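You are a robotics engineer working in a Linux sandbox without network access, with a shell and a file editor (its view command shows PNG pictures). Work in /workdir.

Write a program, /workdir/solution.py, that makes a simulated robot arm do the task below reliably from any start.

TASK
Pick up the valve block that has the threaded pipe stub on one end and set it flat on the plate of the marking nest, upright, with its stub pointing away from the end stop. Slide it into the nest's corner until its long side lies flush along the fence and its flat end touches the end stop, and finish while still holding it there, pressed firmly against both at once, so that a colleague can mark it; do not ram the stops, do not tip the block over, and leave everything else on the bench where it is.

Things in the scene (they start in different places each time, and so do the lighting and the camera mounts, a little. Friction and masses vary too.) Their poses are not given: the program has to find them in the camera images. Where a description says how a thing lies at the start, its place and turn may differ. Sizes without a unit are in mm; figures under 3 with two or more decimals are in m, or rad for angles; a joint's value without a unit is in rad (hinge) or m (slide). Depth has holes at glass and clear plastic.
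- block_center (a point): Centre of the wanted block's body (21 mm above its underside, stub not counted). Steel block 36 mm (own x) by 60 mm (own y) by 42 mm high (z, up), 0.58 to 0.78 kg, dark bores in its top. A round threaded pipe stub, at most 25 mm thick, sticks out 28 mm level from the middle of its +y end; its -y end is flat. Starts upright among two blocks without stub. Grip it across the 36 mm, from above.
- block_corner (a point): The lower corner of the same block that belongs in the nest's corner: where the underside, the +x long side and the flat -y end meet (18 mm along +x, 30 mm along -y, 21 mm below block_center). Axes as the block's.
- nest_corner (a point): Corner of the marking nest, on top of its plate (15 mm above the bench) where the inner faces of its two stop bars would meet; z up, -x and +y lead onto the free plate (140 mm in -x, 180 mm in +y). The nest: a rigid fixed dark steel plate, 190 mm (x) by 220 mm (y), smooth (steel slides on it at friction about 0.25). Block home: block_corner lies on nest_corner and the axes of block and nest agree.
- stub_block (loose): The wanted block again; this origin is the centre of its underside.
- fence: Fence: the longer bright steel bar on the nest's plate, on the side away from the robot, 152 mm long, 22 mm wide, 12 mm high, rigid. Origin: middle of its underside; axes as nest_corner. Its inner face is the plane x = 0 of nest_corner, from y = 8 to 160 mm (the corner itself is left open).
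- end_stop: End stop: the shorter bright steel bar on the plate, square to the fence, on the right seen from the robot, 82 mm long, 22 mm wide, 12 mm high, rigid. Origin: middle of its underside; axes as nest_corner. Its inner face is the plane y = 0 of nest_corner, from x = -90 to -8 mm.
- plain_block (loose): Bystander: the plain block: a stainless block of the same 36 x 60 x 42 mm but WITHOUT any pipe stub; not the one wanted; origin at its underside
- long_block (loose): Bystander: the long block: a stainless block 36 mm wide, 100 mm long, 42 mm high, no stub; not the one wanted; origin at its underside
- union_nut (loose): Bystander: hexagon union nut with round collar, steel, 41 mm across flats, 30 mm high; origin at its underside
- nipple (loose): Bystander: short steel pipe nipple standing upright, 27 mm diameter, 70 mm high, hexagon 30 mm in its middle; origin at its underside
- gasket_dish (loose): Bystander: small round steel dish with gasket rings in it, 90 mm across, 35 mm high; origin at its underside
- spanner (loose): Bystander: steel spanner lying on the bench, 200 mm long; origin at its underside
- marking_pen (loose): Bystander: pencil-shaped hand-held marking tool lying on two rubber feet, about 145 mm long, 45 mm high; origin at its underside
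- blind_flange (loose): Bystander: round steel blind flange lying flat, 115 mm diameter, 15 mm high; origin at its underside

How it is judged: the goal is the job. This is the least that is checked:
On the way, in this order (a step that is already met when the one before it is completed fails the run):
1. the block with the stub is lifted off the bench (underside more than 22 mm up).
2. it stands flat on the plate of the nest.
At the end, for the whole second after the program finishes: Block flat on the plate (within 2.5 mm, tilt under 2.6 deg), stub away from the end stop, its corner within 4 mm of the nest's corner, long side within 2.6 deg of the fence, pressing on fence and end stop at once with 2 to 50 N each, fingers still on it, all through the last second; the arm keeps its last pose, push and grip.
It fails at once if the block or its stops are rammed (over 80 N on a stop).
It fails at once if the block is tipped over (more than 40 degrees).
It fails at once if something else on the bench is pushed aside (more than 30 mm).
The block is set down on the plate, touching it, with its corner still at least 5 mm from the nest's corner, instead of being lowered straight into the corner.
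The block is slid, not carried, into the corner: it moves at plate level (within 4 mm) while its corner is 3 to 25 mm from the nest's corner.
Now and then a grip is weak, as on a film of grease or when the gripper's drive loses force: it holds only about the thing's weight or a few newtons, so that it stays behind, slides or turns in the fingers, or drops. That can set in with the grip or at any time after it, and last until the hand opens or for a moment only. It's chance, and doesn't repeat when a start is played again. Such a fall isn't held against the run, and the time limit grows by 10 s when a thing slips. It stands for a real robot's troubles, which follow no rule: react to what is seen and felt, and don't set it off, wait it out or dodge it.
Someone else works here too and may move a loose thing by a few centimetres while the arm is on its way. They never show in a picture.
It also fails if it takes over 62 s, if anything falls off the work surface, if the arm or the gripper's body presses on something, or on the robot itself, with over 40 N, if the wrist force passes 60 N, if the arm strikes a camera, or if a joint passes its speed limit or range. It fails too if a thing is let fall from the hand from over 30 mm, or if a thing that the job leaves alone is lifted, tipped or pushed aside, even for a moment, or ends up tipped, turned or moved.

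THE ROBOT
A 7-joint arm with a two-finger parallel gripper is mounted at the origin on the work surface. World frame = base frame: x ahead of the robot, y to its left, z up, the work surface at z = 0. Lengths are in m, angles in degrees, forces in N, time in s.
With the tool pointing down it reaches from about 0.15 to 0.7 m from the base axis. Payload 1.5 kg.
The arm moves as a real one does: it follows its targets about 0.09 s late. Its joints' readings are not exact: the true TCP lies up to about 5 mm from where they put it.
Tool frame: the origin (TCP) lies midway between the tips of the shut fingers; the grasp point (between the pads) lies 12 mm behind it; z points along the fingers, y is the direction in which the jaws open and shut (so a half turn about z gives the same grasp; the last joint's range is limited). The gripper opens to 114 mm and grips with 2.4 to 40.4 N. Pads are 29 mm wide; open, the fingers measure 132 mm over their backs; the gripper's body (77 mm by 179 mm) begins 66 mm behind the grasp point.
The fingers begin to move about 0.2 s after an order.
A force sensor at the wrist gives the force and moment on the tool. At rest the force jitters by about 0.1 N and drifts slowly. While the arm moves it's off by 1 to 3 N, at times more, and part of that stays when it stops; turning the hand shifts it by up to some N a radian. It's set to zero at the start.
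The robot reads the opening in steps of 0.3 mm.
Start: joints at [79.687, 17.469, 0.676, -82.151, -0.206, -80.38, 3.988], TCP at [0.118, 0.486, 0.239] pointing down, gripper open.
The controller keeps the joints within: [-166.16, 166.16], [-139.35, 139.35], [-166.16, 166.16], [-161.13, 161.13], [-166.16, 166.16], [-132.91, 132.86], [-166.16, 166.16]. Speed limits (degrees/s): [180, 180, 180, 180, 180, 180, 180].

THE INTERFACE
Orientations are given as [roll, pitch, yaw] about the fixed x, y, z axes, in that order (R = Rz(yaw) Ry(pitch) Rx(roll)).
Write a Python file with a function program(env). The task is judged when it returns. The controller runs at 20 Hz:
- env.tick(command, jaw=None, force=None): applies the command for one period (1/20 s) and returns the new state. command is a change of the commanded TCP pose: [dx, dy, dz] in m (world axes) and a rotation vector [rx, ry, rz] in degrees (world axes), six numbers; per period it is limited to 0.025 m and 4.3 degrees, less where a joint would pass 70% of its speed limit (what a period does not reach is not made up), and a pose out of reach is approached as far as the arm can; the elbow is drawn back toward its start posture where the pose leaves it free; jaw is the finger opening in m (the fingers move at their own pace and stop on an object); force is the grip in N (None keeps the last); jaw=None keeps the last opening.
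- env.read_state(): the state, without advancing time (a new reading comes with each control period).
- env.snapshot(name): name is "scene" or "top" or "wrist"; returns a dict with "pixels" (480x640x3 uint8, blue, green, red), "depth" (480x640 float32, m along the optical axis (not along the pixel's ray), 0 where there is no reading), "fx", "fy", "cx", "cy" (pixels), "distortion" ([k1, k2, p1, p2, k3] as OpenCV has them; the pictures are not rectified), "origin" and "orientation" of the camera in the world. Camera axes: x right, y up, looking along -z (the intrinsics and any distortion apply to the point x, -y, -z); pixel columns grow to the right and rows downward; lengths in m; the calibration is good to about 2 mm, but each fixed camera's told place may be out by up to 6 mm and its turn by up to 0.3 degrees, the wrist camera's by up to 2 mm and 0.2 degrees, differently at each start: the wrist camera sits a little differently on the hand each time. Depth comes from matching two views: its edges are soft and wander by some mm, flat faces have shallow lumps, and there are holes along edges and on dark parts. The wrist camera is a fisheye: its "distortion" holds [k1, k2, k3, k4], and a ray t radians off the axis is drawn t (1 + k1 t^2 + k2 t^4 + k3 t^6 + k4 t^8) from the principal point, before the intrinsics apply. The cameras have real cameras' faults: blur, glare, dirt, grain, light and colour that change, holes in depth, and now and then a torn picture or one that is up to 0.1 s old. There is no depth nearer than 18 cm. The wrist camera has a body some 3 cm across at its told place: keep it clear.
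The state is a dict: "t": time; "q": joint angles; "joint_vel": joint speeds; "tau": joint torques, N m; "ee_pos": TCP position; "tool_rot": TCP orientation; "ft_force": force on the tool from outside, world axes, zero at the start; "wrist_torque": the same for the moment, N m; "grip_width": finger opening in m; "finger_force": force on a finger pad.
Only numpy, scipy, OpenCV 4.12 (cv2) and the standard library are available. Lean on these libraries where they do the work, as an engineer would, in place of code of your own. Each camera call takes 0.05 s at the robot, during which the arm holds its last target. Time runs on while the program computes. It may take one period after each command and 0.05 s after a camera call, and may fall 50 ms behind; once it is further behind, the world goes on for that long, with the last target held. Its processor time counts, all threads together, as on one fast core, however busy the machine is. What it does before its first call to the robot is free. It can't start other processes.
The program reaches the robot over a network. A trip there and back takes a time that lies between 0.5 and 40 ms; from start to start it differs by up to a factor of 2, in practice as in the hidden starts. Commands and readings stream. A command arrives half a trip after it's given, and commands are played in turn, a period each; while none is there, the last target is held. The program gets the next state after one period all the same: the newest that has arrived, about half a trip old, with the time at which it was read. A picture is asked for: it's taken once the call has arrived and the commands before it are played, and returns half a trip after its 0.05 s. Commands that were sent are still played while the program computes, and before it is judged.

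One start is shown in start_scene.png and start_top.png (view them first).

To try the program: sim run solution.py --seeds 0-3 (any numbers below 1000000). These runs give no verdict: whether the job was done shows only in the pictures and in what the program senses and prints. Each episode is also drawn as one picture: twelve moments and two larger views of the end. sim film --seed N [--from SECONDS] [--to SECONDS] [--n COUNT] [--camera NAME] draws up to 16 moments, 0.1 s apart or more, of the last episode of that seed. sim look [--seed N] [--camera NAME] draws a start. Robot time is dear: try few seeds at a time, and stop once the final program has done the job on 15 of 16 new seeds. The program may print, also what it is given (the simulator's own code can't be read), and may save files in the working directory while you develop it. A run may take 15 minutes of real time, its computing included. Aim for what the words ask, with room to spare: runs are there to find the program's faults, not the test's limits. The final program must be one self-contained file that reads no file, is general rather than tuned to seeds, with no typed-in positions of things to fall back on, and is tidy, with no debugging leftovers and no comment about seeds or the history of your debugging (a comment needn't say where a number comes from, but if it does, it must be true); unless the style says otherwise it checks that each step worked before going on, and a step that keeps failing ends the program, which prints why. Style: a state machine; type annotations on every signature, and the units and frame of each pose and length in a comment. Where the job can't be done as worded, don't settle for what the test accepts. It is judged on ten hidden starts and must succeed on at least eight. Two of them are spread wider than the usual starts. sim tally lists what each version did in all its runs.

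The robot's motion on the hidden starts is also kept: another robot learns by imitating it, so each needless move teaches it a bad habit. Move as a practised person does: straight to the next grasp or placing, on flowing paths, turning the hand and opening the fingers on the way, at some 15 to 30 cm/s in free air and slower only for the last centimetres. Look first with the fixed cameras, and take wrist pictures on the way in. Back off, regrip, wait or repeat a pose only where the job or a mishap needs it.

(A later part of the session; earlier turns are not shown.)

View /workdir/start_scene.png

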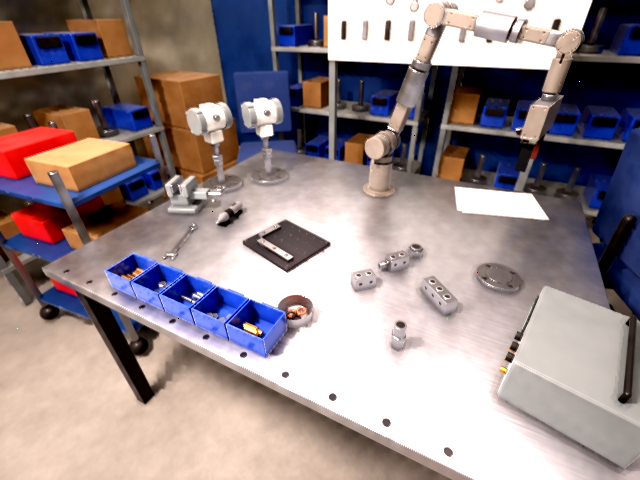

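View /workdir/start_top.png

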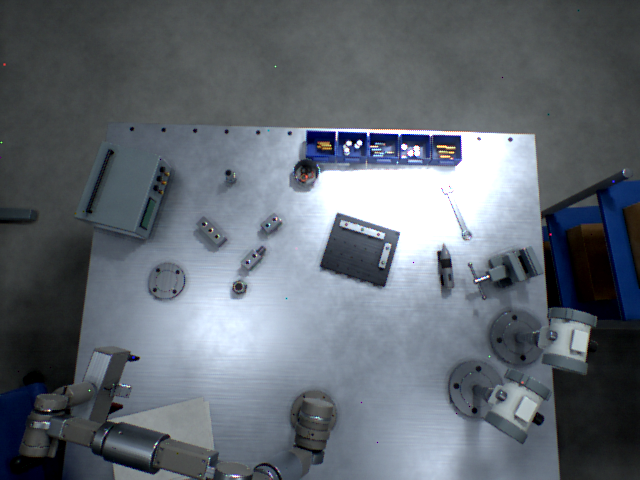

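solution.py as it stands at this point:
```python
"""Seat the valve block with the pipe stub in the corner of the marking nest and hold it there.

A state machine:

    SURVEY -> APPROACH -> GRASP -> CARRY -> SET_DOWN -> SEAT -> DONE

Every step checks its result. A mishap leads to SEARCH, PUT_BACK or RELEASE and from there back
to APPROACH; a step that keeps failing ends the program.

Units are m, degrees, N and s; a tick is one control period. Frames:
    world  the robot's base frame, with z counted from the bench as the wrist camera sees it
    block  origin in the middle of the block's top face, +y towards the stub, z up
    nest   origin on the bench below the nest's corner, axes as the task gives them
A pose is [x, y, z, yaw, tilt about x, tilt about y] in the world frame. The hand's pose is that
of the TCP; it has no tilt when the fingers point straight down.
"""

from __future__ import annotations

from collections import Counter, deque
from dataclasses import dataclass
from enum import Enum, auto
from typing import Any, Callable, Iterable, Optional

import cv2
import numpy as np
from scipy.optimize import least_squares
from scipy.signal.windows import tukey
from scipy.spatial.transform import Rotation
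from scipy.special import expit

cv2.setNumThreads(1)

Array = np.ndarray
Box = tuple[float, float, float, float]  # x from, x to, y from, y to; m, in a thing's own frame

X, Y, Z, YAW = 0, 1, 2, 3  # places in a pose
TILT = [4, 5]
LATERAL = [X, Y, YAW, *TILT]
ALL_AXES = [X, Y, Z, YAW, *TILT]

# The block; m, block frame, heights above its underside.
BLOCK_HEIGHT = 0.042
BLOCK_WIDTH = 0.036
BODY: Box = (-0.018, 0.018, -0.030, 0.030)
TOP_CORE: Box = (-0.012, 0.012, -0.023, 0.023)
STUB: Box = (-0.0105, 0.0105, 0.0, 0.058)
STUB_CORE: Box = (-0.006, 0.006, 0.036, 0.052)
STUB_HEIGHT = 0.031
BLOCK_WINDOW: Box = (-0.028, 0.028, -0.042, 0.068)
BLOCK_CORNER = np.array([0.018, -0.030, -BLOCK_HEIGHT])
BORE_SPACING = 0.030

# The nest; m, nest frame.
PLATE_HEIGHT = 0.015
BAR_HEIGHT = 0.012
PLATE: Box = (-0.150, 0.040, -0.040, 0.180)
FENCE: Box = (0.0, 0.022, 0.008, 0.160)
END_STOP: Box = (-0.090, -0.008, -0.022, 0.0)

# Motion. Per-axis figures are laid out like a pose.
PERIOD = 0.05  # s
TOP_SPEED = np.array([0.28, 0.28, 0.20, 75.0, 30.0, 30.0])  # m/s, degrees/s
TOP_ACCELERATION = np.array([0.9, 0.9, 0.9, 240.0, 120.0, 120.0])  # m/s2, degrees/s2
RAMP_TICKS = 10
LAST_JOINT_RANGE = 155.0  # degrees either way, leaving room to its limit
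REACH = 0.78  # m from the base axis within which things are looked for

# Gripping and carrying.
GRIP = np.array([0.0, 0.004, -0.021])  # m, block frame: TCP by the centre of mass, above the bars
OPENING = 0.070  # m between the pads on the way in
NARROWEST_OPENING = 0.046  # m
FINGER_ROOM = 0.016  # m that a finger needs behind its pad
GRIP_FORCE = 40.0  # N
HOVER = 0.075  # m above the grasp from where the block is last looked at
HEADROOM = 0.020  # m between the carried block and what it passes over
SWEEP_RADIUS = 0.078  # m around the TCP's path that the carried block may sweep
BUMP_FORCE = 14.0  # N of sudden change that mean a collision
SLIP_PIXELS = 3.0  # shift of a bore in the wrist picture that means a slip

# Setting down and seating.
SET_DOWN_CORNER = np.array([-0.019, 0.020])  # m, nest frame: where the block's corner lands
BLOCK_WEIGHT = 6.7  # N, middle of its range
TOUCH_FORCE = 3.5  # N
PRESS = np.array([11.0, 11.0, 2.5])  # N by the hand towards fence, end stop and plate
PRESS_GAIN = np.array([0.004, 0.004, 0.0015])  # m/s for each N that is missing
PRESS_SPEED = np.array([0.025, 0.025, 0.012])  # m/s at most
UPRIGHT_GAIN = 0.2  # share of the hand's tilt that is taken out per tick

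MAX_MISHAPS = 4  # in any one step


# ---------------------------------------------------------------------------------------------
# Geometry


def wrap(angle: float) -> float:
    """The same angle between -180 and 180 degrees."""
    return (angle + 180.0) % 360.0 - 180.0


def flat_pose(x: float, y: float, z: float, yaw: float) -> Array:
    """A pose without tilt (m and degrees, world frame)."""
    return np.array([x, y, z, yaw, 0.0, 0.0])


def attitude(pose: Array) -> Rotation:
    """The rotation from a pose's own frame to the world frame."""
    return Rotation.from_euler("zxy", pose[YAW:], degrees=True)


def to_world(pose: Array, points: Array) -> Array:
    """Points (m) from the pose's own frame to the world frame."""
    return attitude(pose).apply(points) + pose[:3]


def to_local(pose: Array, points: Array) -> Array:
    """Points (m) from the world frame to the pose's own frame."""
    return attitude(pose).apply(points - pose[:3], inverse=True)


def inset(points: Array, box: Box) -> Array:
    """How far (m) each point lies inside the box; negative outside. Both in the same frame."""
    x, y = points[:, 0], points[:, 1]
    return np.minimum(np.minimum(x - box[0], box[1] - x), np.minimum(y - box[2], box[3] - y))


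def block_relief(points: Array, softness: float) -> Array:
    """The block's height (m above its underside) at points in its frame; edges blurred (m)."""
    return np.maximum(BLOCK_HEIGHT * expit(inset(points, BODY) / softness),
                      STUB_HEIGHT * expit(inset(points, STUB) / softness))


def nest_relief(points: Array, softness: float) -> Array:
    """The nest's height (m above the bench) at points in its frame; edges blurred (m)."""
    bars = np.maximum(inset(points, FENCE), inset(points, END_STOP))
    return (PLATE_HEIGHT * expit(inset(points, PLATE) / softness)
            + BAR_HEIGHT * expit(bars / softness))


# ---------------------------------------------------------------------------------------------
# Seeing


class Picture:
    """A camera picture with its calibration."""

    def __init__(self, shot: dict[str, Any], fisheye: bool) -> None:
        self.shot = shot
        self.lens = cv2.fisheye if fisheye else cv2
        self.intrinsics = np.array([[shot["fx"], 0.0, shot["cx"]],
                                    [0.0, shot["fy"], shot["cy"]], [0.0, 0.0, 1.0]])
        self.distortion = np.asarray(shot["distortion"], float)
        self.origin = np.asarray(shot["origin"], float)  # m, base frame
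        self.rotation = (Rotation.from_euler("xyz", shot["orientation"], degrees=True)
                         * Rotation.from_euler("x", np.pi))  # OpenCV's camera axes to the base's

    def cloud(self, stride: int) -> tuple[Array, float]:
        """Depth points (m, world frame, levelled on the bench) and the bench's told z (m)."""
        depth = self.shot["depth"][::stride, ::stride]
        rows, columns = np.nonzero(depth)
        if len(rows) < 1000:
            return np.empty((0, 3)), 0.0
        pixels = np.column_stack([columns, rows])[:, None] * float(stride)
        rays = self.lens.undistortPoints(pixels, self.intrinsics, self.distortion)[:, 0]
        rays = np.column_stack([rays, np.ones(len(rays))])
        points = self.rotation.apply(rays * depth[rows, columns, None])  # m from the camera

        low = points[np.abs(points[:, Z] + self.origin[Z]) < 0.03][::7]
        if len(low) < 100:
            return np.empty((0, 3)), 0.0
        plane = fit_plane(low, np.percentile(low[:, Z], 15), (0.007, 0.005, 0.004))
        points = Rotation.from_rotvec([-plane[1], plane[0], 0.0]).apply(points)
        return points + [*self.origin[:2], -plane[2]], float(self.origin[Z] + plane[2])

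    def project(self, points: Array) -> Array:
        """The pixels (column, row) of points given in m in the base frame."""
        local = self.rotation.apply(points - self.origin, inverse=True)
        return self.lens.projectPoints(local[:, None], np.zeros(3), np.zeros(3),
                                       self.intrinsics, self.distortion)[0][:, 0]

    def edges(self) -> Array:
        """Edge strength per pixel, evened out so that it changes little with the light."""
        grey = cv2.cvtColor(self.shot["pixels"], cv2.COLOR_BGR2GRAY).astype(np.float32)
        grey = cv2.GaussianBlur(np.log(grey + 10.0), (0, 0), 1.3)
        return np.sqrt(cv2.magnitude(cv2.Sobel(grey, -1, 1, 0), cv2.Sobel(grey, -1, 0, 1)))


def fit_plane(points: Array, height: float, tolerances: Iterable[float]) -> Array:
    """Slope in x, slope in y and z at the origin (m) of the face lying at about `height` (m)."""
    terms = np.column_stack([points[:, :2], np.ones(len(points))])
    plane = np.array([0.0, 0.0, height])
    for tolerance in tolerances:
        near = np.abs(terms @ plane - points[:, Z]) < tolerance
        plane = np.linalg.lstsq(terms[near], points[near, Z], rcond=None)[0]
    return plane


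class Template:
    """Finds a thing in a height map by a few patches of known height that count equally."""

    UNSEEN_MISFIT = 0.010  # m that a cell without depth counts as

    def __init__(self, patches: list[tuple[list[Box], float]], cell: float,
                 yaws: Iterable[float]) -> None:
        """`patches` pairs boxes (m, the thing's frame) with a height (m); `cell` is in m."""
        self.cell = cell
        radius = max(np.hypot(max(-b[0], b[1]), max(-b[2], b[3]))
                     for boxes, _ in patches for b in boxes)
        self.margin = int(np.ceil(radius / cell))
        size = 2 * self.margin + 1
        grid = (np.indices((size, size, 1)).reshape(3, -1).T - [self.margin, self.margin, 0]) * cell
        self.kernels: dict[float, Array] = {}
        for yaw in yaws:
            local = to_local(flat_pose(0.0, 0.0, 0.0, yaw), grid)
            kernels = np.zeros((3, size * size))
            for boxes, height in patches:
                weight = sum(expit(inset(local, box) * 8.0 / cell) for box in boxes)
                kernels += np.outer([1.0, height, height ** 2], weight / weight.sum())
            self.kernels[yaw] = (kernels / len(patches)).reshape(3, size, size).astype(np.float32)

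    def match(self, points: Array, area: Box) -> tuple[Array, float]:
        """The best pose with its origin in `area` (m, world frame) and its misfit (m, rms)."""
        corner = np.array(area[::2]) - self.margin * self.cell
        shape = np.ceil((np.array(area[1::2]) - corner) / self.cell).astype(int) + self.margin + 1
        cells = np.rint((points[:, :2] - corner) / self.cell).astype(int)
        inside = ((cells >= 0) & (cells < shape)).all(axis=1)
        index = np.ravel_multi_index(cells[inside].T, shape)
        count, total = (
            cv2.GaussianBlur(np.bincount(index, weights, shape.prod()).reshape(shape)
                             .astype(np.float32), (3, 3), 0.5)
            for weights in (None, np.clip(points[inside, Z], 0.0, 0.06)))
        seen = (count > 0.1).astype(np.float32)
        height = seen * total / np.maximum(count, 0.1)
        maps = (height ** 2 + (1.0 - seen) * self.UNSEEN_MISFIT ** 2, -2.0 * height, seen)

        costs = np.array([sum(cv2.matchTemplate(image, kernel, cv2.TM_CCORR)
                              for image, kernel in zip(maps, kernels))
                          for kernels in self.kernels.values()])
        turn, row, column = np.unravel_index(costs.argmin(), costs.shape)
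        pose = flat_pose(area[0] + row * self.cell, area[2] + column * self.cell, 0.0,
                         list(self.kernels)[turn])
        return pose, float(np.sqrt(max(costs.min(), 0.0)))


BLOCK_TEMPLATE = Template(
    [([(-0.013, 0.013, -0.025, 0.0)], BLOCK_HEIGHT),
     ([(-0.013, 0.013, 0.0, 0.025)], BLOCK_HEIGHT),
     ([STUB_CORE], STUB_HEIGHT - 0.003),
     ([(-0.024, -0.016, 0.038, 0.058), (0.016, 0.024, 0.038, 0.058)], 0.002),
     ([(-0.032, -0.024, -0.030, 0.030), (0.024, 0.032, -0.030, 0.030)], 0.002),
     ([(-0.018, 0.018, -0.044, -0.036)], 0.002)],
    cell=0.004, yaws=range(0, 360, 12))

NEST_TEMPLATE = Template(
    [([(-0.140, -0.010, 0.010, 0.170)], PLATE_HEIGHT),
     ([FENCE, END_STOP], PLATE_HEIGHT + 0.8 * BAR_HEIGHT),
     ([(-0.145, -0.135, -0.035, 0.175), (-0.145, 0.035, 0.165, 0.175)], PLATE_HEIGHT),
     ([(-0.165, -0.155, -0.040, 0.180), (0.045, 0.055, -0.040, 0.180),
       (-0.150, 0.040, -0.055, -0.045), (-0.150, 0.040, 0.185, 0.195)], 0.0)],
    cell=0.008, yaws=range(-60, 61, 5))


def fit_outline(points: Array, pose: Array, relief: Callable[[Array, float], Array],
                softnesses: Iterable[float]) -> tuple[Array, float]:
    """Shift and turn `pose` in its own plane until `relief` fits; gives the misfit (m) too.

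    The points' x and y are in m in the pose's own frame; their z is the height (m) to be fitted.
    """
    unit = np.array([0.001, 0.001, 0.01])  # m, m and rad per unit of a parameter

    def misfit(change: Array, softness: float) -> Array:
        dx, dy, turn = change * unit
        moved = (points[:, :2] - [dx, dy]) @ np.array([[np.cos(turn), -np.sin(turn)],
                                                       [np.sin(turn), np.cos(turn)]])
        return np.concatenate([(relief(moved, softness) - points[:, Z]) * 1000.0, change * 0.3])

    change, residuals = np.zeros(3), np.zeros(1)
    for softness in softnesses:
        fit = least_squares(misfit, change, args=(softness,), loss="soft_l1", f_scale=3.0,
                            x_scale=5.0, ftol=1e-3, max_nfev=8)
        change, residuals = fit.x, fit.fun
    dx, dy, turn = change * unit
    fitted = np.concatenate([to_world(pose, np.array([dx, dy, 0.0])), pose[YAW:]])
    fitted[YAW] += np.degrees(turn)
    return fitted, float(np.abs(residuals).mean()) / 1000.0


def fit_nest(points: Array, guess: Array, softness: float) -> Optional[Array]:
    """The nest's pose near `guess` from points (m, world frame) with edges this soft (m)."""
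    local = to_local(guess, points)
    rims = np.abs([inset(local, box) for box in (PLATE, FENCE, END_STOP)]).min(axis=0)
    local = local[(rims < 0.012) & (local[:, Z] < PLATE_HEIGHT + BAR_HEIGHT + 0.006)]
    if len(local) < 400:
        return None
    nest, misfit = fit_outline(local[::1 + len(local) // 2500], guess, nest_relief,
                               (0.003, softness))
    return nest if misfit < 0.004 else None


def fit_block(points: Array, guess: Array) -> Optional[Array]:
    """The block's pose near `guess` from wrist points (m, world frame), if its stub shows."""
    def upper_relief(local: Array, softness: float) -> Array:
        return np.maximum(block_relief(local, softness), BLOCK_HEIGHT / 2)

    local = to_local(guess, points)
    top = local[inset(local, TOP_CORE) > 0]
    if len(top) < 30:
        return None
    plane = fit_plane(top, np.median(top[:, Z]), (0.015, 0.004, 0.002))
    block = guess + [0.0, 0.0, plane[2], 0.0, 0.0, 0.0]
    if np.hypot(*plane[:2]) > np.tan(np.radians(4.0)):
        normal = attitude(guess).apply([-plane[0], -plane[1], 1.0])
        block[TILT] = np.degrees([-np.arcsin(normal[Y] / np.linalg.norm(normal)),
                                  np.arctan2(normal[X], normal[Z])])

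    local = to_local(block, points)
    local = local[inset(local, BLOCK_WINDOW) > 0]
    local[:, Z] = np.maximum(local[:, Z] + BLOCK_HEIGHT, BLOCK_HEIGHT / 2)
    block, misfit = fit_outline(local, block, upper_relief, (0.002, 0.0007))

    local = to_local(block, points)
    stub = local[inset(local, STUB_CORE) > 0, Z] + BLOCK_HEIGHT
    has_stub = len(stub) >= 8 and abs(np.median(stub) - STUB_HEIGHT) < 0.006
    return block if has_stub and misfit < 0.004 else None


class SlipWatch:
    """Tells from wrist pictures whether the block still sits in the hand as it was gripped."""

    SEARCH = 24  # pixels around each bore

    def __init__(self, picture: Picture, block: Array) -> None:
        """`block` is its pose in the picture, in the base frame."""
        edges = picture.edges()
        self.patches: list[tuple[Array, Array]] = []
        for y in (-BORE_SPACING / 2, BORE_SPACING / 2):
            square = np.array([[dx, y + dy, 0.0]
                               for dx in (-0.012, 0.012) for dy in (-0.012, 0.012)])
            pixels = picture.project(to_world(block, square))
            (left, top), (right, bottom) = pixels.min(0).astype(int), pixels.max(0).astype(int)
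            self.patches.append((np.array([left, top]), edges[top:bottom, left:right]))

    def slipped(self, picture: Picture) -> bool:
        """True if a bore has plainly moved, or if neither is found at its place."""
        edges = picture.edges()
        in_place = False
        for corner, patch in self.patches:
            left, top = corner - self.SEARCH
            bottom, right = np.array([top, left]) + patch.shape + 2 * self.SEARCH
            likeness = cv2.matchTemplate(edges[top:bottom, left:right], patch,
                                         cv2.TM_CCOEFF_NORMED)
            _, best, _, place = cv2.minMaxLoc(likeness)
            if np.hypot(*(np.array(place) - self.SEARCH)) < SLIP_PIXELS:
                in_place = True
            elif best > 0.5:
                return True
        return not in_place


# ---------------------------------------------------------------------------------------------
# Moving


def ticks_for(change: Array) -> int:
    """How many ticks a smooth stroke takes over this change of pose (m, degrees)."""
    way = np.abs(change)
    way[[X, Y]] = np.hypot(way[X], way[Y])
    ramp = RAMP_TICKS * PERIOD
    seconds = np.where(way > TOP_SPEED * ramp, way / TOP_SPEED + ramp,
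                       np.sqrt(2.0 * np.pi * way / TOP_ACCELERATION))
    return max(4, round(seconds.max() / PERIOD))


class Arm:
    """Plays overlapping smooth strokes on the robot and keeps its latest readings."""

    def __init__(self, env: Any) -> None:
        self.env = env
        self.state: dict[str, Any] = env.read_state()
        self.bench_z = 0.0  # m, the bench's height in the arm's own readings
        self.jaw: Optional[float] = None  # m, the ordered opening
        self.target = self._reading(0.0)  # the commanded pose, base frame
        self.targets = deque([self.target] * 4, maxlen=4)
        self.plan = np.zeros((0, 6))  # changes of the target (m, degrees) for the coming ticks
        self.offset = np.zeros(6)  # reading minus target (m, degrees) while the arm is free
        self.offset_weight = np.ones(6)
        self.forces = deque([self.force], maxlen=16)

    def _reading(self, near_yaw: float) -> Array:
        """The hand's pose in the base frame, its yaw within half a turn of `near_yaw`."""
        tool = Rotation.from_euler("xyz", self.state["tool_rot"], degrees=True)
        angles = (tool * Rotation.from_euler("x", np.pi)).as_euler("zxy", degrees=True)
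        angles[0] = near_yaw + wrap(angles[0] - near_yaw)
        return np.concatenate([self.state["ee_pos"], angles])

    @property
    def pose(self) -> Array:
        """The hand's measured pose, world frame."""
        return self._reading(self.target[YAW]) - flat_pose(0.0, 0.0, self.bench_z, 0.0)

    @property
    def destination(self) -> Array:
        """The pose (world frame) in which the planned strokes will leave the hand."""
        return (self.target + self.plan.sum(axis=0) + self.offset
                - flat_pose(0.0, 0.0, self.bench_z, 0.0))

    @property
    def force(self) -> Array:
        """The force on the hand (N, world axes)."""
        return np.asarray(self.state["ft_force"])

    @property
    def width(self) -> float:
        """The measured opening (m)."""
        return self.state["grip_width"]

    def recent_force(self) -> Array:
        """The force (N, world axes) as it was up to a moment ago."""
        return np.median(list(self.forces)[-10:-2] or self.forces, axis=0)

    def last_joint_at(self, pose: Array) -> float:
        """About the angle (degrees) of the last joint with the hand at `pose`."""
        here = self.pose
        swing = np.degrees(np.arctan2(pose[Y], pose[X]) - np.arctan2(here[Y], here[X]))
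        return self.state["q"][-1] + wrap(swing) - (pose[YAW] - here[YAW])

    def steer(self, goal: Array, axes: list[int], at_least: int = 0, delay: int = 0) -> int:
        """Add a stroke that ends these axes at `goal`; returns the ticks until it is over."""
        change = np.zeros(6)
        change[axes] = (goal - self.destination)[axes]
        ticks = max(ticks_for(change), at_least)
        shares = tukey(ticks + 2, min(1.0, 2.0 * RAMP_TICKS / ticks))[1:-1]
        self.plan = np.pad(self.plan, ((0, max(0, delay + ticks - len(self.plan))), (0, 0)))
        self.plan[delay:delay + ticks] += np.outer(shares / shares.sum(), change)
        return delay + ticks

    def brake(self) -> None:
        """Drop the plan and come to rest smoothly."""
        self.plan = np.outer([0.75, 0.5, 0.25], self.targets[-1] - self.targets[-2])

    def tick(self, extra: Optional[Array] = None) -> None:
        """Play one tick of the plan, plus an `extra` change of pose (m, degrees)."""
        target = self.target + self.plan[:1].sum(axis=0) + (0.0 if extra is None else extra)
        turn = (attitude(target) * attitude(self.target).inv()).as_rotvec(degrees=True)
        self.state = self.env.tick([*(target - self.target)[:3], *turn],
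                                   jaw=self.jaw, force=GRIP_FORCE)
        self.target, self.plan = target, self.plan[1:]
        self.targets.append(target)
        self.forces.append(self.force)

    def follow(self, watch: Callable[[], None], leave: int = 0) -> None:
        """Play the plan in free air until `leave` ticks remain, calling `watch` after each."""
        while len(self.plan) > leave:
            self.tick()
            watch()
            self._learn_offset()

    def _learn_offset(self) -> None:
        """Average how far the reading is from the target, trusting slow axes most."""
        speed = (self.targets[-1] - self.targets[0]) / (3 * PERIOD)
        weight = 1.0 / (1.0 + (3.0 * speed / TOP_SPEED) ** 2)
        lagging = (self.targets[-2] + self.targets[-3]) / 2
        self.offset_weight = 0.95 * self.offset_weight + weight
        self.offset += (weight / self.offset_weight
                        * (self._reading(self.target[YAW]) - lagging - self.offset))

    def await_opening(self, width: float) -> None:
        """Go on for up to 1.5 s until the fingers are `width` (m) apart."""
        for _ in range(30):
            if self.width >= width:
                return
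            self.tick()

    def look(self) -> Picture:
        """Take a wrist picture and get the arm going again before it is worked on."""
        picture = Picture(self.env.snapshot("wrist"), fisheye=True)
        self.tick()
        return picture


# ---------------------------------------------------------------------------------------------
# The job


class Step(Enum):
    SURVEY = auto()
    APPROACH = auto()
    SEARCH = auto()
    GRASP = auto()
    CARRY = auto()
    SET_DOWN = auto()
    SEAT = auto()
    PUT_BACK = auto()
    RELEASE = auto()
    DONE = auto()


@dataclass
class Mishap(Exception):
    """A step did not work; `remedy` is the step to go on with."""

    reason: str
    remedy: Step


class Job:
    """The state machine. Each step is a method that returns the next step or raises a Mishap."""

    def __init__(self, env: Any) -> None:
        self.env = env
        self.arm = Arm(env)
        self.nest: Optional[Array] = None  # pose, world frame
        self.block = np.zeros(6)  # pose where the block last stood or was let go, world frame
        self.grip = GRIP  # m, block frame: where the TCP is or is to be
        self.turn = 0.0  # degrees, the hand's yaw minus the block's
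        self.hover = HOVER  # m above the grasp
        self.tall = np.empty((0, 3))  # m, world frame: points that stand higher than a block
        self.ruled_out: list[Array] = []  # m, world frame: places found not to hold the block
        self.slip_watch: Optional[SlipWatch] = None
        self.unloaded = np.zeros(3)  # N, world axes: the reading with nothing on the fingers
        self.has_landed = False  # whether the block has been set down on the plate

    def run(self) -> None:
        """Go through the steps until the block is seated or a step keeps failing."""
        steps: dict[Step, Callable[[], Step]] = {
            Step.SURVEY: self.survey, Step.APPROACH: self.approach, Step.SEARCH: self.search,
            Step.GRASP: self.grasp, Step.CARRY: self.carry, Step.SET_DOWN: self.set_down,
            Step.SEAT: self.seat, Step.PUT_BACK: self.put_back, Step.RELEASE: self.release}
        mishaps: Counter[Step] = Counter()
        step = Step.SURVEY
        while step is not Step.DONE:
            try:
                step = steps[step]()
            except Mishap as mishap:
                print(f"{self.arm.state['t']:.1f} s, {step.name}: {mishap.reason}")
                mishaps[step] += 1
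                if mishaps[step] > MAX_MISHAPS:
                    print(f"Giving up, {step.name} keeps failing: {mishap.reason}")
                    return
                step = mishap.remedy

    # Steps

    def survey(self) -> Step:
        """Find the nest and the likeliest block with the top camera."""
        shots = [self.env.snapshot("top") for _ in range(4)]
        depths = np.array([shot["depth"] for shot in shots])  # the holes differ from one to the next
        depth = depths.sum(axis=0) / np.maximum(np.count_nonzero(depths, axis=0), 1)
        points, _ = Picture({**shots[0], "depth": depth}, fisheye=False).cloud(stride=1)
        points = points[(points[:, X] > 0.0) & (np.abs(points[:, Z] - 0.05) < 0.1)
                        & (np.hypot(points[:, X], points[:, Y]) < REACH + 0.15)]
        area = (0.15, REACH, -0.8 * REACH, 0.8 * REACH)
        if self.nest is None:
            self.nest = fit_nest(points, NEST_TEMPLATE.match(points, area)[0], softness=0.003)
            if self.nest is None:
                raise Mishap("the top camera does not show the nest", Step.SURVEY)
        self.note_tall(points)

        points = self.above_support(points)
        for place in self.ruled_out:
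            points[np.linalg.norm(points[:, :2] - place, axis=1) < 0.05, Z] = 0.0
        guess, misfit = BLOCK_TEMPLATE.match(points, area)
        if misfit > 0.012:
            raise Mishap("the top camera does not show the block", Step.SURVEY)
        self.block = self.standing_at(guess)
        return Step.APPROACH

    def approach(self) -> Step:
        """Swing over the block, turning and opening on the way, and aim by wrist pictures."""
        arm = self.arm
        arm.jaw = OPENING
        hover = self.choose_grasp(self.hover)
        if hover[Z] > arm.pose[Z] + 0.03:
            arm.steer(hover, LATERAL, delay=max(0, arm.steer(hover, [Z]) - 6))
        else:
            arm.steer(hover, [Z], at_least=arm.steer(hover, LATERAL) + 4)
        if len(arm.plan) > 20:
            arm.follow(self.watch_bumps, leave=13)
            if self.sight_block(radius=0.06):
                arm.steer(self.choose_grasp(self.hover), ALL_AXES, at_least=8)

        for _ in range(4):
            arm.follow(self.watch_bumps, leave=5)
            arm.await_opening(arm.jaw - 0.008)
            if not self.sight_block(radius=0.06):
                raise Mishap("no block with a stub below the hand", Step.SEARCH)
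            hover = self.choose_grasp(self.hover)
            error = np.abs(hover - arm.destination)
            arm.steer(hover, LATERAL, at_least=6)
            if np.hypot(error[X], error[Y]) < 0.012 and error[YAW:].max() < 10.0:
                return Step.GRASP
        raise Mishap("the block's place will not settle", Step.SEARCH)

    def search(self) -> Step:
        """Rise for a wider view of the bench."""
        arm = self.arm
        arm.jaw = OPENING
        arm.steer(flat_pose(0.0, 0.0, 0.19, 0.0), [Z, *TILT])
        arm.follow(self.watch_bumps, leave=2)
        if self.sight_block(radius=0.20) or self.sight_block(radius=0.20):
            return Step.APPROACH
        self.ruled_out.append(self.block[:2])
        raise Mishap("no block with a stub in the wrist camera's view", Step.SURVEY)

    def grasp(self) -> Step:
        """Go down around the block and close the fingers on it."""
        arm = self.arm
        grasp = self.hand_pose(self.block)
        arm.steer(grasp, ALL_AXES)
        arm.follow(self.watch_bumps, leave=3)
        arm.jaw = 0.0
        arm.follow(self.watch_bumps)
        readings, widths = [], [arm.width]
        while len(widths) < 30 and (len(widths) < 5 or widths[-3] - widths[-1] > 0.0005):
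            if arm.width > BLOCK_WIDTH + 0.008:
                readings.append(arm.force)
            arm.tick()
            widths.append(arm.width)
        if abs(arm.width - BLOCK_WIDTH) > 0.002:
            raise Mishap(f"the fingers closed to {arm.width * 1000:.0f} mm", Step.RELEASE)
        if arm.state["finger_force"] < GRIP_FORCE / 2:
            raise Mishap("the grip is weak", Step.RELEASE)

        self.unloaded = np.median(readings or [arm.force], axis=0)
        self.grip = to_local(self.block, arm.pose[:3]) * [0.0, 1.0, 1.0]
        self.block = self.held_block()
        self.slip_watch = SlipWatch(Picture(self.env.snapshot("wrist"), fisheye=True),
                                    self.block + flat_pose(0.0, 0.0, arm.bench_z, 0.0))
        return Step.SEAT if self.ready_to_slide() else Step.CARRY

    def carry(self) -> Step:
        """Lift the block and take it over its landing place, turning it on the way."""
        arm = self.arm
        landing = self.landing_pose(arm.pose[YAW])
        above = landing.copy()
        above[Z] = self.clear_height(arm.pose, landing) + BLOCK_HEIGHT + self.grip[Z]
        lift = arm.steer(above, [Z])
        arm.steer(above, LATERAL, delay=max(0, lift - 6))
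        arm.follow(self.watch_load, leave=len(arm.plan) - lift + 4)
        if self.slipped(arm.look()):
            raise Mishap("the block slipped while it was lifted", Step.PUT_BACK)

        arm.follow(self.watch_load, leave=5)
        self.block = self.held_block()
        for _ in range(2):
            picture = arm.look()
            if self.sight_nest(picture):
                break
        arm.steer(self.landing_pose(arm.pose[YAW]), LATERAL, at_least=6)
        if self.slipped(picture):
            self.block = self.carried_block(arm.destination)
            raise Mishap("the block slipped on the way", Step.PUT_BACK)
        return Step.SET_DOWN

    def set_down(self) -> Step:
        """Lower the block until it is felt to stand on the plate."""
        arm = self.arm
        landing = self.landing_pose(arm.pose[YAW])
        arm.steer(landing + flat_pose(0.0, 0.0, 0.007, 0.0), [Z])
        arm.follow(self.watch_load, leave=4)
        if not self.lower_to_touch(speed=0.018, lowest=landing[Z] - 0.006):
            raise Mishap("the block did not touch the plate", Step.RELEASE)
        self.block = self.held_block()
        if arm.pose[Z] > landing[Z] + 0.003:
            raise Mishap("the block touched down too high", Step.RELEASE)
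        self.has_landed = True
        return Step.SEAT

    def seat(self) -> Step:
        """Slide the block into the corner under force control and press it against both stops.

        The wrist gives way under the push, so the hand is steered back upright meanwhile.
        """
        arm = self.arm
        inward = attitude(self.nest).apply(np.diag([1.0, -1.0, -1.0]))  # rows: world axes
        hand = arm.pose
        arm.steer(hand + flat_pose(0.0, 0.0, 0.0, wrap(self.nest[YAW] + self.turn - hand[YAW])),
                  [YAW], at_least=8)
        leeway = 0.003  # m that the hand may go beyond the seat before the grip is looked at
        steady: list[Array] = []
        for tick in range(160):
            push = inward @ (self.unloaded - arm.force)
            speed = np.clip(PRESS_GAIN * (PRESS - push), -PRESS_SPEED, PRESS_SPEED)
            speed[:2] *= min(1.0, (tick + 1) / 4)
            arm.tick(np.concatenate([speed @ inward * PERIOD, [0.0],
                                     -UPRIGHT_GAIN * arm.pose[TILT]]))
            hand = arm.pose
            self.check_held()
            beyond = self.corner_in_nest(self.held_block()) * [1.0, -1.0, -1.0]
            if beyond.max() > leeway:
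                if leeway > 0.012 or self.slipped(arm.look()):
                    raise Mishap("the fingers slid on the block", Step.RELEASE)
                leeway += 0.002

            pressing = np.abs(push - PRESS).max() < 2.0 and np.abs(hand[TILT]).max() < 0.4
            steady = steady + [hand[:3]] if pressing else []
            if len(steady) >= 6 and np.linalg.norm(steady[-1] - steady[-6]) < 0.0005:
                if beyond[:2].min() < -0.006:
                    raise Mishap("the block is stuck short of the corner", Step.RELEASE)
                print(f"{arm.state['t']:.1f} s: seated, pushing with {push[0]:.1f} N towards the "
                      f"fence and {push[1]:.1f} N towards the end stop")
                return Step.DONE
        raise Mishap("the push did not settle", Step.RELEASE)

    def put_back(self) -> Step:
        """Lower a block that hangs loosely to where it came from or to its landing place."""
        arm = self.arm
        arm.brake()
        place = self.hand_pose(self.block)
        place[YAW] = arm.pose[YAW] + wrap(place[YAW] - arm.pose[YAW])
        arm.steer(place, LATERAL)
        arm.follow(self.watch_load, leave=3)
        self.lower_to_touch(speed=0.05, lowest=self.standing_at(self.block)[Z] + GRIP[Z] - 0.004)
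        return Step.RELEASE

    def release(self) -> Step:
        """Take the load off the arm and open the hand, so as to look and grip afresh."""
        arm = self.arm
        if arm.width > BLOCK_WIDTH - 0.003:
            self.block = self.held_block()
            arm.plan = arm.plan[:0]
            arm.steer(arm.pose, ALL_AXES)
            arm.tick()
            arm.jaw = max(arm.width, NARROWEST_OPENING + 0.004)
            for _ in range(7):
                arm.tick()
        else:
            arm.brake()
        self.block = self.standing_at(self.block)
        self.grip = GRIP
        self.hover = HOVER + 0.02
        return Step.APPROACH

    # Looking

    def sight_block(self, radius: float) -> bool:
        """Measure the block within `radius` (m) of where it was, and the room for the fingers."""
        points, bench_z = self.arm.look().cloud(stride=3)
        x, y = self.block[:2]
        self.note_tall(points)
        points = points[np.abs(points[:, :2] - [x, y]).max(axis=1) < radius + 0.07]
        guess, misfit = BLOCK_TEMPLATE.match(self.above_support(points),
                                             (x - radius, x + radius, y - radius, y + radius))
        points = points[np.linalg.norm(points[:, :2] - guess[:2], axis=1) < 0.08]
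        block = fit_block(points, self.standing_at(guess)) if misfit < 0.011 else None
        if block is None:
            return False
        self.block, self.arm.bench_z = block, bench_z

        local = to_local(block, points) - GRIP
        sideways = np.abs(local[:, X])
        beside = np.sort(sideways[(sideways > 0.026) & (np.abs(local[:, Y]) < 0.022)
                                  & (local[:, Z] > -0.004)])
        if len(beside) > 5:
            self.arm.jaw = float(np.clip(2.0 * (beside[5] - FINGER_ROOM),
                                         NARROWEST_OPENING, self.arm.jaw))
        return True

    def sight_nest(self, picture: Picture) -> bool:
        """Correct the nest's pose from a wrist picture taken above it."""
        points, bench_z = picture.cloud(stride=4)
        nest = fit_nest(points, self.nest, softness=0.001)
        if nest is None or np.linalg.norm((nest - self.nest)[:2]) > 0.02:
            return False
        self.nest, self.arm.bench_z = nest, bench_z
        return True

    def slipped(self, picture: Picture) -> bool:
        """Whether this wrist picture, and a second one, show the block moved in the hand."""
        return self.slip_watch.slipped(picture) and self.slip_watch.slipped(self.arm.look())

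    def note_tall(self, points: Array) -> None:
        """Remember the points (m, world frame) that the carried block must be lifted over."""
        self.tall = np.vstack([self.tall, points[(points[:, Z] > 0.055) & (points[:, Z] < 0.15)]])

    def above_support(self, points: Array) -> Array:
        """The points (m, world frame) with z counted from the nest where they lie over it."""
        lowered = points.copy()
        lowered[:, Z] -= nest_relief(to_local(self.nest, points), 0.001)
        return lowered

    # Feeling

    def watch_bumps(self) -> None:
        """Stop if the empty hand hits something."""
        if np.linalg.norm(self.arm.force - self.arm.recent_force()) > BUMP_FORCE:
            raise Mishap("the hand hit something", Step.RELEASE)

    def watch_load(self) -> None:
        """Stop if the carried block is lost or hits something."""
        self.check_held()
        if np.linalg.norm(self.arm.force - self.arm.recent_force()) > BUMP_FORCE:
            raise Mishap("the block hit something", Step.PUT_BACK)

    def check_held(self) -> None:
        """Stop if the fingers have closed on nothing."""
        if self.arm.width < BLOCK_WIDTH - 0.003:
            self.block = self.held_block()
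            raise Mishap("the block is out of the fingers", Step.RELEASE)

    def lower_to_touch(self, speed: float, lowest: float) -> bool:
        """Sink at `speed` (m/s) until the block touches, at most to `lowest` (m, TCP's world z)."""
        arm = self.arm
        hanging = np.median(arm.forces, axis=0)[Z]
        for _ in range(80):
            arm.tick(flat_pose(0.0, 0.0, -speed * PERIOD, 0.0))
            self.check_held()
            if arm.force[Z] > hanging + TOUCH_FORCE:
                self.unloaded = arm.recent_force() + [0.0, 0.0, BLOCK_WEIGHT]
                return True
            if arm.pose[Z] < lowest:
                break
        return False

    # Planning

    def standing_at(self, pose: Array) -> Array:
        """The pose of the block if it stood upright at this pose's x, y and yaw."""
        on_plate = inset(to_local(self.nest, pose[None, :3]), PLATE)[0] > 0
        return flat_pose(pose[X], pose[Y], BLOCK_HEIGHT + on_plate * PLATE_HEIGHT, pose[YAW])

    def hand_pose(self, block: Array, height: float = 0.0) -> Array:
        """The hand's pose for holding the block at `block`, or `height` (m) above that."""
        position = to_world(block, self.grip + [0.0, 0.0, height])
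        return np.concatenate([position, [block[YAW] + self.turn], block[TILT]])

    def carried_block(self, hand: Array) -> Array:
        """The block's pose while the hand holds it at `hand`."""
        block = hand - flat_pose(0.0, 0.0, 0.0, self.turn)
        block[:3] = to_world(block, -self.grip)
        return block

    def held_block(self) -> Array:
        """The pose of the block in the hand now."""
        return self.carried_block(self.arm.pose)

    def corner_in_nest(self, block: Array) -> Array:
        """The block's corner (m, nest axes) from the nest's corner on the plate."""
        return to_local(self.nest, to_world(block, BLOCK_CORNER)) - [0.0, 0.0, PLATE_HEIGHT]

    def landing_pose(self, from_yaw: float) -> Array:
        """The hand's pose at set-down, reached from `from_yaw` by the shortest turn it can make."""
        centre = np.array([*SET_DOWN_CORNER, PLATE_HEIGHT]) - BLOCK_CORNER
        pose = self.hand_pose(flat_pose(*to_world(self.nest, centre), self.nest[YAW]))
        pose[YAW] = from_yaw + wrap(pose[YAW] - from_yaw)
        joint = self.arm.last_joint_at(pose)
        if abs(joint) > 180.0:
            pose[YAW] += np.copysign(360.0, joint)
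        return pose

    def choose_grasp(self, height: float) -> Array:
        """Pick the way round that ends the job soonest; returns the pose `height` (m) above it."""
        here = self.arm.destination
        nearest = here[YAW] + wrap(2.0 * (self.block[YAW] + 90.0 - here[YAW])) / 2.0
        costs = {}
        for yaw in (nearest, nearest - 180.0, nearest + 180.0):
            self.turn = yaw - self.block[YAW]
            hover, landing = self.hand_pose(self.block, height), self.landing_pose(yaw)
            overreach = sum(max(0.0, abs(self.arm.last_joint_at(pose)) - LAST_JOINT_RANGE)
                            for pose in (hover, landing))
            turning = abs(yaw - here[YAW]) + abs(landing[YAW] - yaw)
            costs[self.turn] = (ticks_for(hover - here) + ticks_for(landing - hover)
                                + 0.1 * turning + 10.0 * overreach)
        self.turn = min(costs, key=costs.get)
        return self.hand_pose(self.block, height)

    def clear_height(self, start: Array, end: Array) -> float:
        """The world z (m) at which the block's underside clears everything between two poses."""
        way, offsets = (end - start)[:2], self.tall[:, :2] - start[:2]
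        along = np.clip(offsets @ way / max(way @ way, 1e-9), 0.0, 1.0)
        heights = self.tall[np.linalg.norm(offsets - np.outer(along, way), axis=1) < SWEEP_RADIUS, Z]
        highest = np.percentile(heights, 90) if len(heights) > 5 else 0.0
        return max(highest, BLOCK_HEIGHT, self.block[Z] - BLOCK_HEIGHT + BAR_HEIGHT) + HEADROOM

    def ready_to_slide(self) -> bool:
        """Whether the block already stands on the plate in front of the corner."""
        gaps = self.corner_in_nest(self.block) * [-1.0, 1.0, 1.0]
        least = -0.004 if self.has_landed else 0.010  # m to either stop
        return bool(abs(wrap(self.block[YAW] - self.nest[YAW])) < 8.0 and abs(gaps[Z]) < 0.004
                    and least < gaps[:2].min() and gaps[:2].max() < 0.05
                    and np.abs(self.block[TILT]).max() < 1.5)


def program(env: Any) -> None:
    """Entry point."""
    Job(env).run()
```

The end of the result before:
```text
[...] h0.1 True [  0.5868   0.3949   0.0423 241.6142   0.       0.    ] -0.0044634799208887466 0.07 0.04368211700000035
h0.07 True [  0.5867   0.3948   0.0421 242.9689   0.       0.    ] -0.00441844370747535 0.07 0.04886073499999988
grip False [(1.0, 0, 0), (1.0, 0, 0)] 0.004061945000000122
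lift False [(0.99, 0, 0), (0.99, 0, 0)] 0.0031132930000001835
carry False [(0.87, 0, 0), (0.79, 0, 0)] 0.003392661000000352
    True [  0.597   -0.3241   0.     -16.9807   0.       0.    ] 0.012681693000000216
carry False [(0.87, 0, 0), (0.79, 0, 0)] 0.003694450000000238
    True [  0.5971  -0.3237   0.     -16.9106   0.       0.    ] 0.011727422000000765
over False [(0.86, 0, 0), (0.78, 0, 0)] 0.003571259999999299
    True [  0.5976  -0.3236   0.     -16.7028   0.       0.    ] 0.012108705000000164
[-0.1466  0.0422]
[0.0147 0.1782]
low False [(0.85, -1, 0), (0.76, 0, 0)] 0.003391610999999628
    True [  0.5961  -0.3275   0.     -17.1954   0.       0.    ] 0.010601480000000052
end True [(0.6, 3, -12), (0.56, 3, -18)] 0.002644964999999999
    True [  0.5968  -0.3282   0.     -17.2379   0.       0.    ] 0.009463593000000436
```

```bash
cd /workdir; cat > dev/t7.py <<'E'
import sys,pickle,time;sys.path.insert(0,'.')
from solution import *
np.set_printoptions(precision=4,suppress=True,linewidth=200)
log,shots,B,N=pickle.load(open('data/ex0.pkl','rb'))
for tag,n,s,st in shots:
  if tag in('over','low') or (tag=='carry' and st['t']>12):
    P,_=Picture(s,True).cloud(1);nest=flat_pose(.597,-.3236,0,-16.6);q=to_local(nest,P)
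    q=q[(inset(q,(-.165,.06,.02,.195))>0)][::2]
    def f(x,soft):
        p=(q[:,:2]-x[:2]*1e-3)@np.array([[np.cos(x[2]/100),-np.sin(x[2]/100)],[np.sin(x[2]/100),np.cos(x[2]/100)]])
        return (.015*expit(inset(p,(x[3]*1e-3,x[4]*1e-3,-.04,x[5]*1e-3))/soft)+.012*expit(inset(p,FENCE)/soft)-q[:,2])*1000
    x=np.array([0,0,0,-146,44,180.])
    for soft in(.002,.0007,.0003):x=least_squares(f,x,args=(soft,),loss='soft_l1').x
    print(tag,x,-16.6+np.degrees(x[2]/100))
E
python3 dev/t7.py
cat > dev/harness.py <<'E'


# ======== dev harness ========
import pickle as _pk, os as _os, time as _time
_real_program = program
FAULT = globals().get('FAULT')
class _Env:
    def __init__(s, env): s.env=env; s.log=[]; s.shots=[]; s.job=None; s.step=''; s.weak=False; s.fired=False; s.n=0
    def read_state(s): return s.env.read_state()
    def tick(s, c, jaw=None, force=None):
        s.n+=1
        if FAULT:
            name,after,f,dur=FAULT
            if not s.fired and s.step==name and s.n>=after: s.weak=True; s.fired=True; s.left=dur; print('  [fault on]',round(s.job.arm.state['t'],2))
            if s.weak:
                s.left-=1
                if (jaw or 0)>.04 or s.left<0: s.weak=False
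                else: force=f
        st=s.env.tick(c,jaw=jaw,force=force); s.log.append((s.step,s.job.arm.target.copy(),st,s.job.arm.offset.copy(),s.job.arm.bench_z))
        if s.weak: st=dict(st); st['finger_force']=40.
        return st
    def snapshot(s,n):
        x=s.env.snapshot(n); y=dict(x)
        y['pixels']=cv2.imencode('.jpg',x['pixels'],[1,92])[1]; y['depth']=(np.minimum(x['depth'],3)*2e4).astype(np.uint16)
        if len(s.shots)<60: s.shots.append((s.step,n,y,s.env.read_state(),s.job.block.copy(),None if s.job.nest is None else s.job.nest.copy()))
        return x
def program(env):
    e=_Env(env); j=Job(e); e.job=j; trace=[]
    for nm in 'survey approach search grasp carry set_down seat put_back release'.split():
        def w(f=getattr(j,nm),nm=nm):
            e.step=nm; e.n=0; trace.append(f"{nm}@{j.arm.state['t']:.1f}"); return f()
        setattr(j,nm,w)
    try: j.run()
    finally:
        print(' '.join(trace))
        np.set_printoptions(precision=1,suppress=True)
        if j.nest is not None:
            print('corner',j.corner_in_nest(j.held_block())*1000,'yaw',round(wrap(j.held_block()[3]-j.nest[3]),2),'tilt',j.arm.pose[4:],'grip',j.grip*1000,'turn',round(wrap(j.turn)),'q7',round(j.arm.state['q'][6]))
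        e.step='after'
        for _ in range(20): e.tick([0]*6)
        if j.nest is not None:
            inward = attitude(j.nest).apply(np.diag([1.0, -1.0, -1.0]))
            P=np.array([inward@(j.unloaded-l[2]['ft_force']) for l in e.log[-20:]]); print('after',P.min(0),P.max(0))
        e.snapshot('wrist')
        b=[s for s in e.shots if s[0]=='approach']
        tag=f'{int(_time.time())%100000}_{int(b[0][4][0]*1000)}_{int(b[0][4][1]*1000)}' if b else 'x'
        _pk.dump(dict(log=e.log,shots=e.shots,nest=j.nest,unloaded=j.unloaded,grip=j.grip,turn=j.turn),open(f'/workdir/data/r{tag}.pkl','wb')); print('log r'+tag)
E
cat > dev/go.sh <<'E'
#!/bin/bash
# go.sh seeds [fault]
cd /workdir; { cat solution.py; echo "FAULT=${2:-None}"; cat dev/harness.py; } > dev/run.py; sim run dev/run.py --seeds $1 | grep -v '^  printed'
E
chmod +x dev/go.sh
```

```text
carry [  -2.6393   -1.0894   -1.261  -145.7516   46.9873  181.2657] -17.32250555810245
over [  -2.3527   -1.0526   -0.9305 -151.1442   47.7089  181.3527] -17.133130663026375
low [  -2.6576   19.5987   -1.2572 -145.6544   48.3381  137.0642] -17.32029768649747
```

```bash
cd /workdir; python3 - <<'E'
s=open('solution.py').read()
s=s.replace("PLATE: Box = (-0.150, 0.040,","PLATE: Box = (-0.145, 0.045,")
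s=s.replace('''    [([(-0.140, -0.010, 0.010, 0.170)], PLATE_HEIGHT),''','''    [([(-0.135, -0.010, 0.010, 0.170)], PLATE_HEIGHT),''')
s=s.replace('''[(-0.145, -0.135, -0.035, 0.175), (-0.145, 0.035, 0.165, 0.175)]''','''[(-0.140, -0.130, -0.035, 0.175), (-0.140, 0.040, 0.165, 0.175)]''')
s=s.replace('''[(-0.165, -0.155, -0.040, 0.180), (0.045, 0.055, -0.040, 0.180),
       (-0.150, 0.040, -0.055, -0.045), (-0.150, 0.040, 0.185, 0.195)]''','''[(-0.160, -0.150, -0.040, 0.180), (0.050, 0.060, -0.040, 0.180),
       (-0.145, 0.045, -0.055, -0.045), (-0.145, 0.045, 0.185, 0.195)]''')
s=s.replace("ftol=1e-3, max_nfev=8","ftol=1e-4, max_nfev=10")
open('solution.py','w').write(s)
E
OMP_NUM_THREADS=1 OPENBLAS_NUM_THREADS=1 python3 dev/t6.py | tail -16; dev/go.sh 0,3
```

```text
h0.1 True [  0.5868   0.3949   0.0423 240.9256   0.       0.    ] -0.0044634799208887466 0.07 0.0665041559999997
h0.07 True [  0.5867   0.3948   0.0421 242.7439   0.       0.    ] -0.00441844370747535 0.07 0.06825545299999991
grip False [(1.0, 0, 0), (1.0, 0, 0)] 0.005477523000000595
lift False [(0.99, 0, 0), (0.99, 0, 0)] 0.005523524000000002
carry False [(0.87, 0, 0), (0.79, 0, 0)] 0.004908987000000309
    True [  0.5954  -0.3236   0.     -17.0228   0.       0.    ] 0.02103373200000025
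carry False [(0.87, 0, 0), (0.79, 0, 0)] 0.0059281810000006985
    True [  0.5948  -0.3232   0.     -17.1547   0.       0.    ] 0.028855813999999924
over False [(0.86, 0, 0), (0.78, 0, 0)] 0.004898123999999449
    True [  0.5948  -0.3231   0.     -17.0526   0.       0.    ] 0.022820885999999874
[-0.1446  0.0442]
[0.0125 0.178 ]
low False [(0.85, -1, 0), (0.77, 0, 0)] 0.004258369000000428
    True [  0.5883  -0.3427   0.     -17.1958   0.       0.    ] 0.02393475399999989
end True [(0.6, 3, -12), (0.56, 3, -18)] 0.004211103999999466
    True [  0.5925  -0.3264   0.     -17.6944   0.       0.    ] 0.01663264399999953
seed 0: ran (12.32 s, 0.19 s of it while the program computed)
  peaks (forces smoothed over 0.04 s; joint_speed as a share of its limit): {'wrist_N': 18.22, 'joint_speed': 0.38}
    10.0 s: seated, pushing with 10.5 N towards the fence and 10.4 N towards the end stop
    survey@0.0 approach@0.0 grasp@3.3 carry@4.6 set_down@6.9 seat@7.7
    corner [-0.2  0.8  0.1] yaw 0.13 tilt [0.1 0.1] grip [  0.    0.9 -23.6] turn 90 q7 -96
    after [10.6 10.5  3.4] [10.8 10.8  3.6]
    log r15580_662_139
seed 3: ran (12.2 s, 0.21 s of it while the program computed)
  peaks (forces smoothed over 0.04 s; joint_speed as a share of its limit): {'wrist_N': 18.32, 'joint_speed': 0.37}; upsets: ['stub_block was moved 25 mm at 1.8 s']
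    9.8 s: seated, pushing with 10.5 N towards the fence and 10.5 N towards the end stop
    survey@0.0 approach@0.0 grasp@3.0 carry@4.3 set_down@6.8 seat@7.5
    corner [ 0.7 -0.4  0.1] yaw 0.14 tilt [0.1 0.1] grip [  0.    2.4 -23.6] turn 90 q7 -98
    after [10.7 10.5  3.4] [10.9 10.6  3.7]
    log r15580_606_251
seed 0 drawn, picture: /workdir/pics/film_16_0.png
seed 3 drawn, picture: /workdir/pics/film_16_3.png
2 run
```

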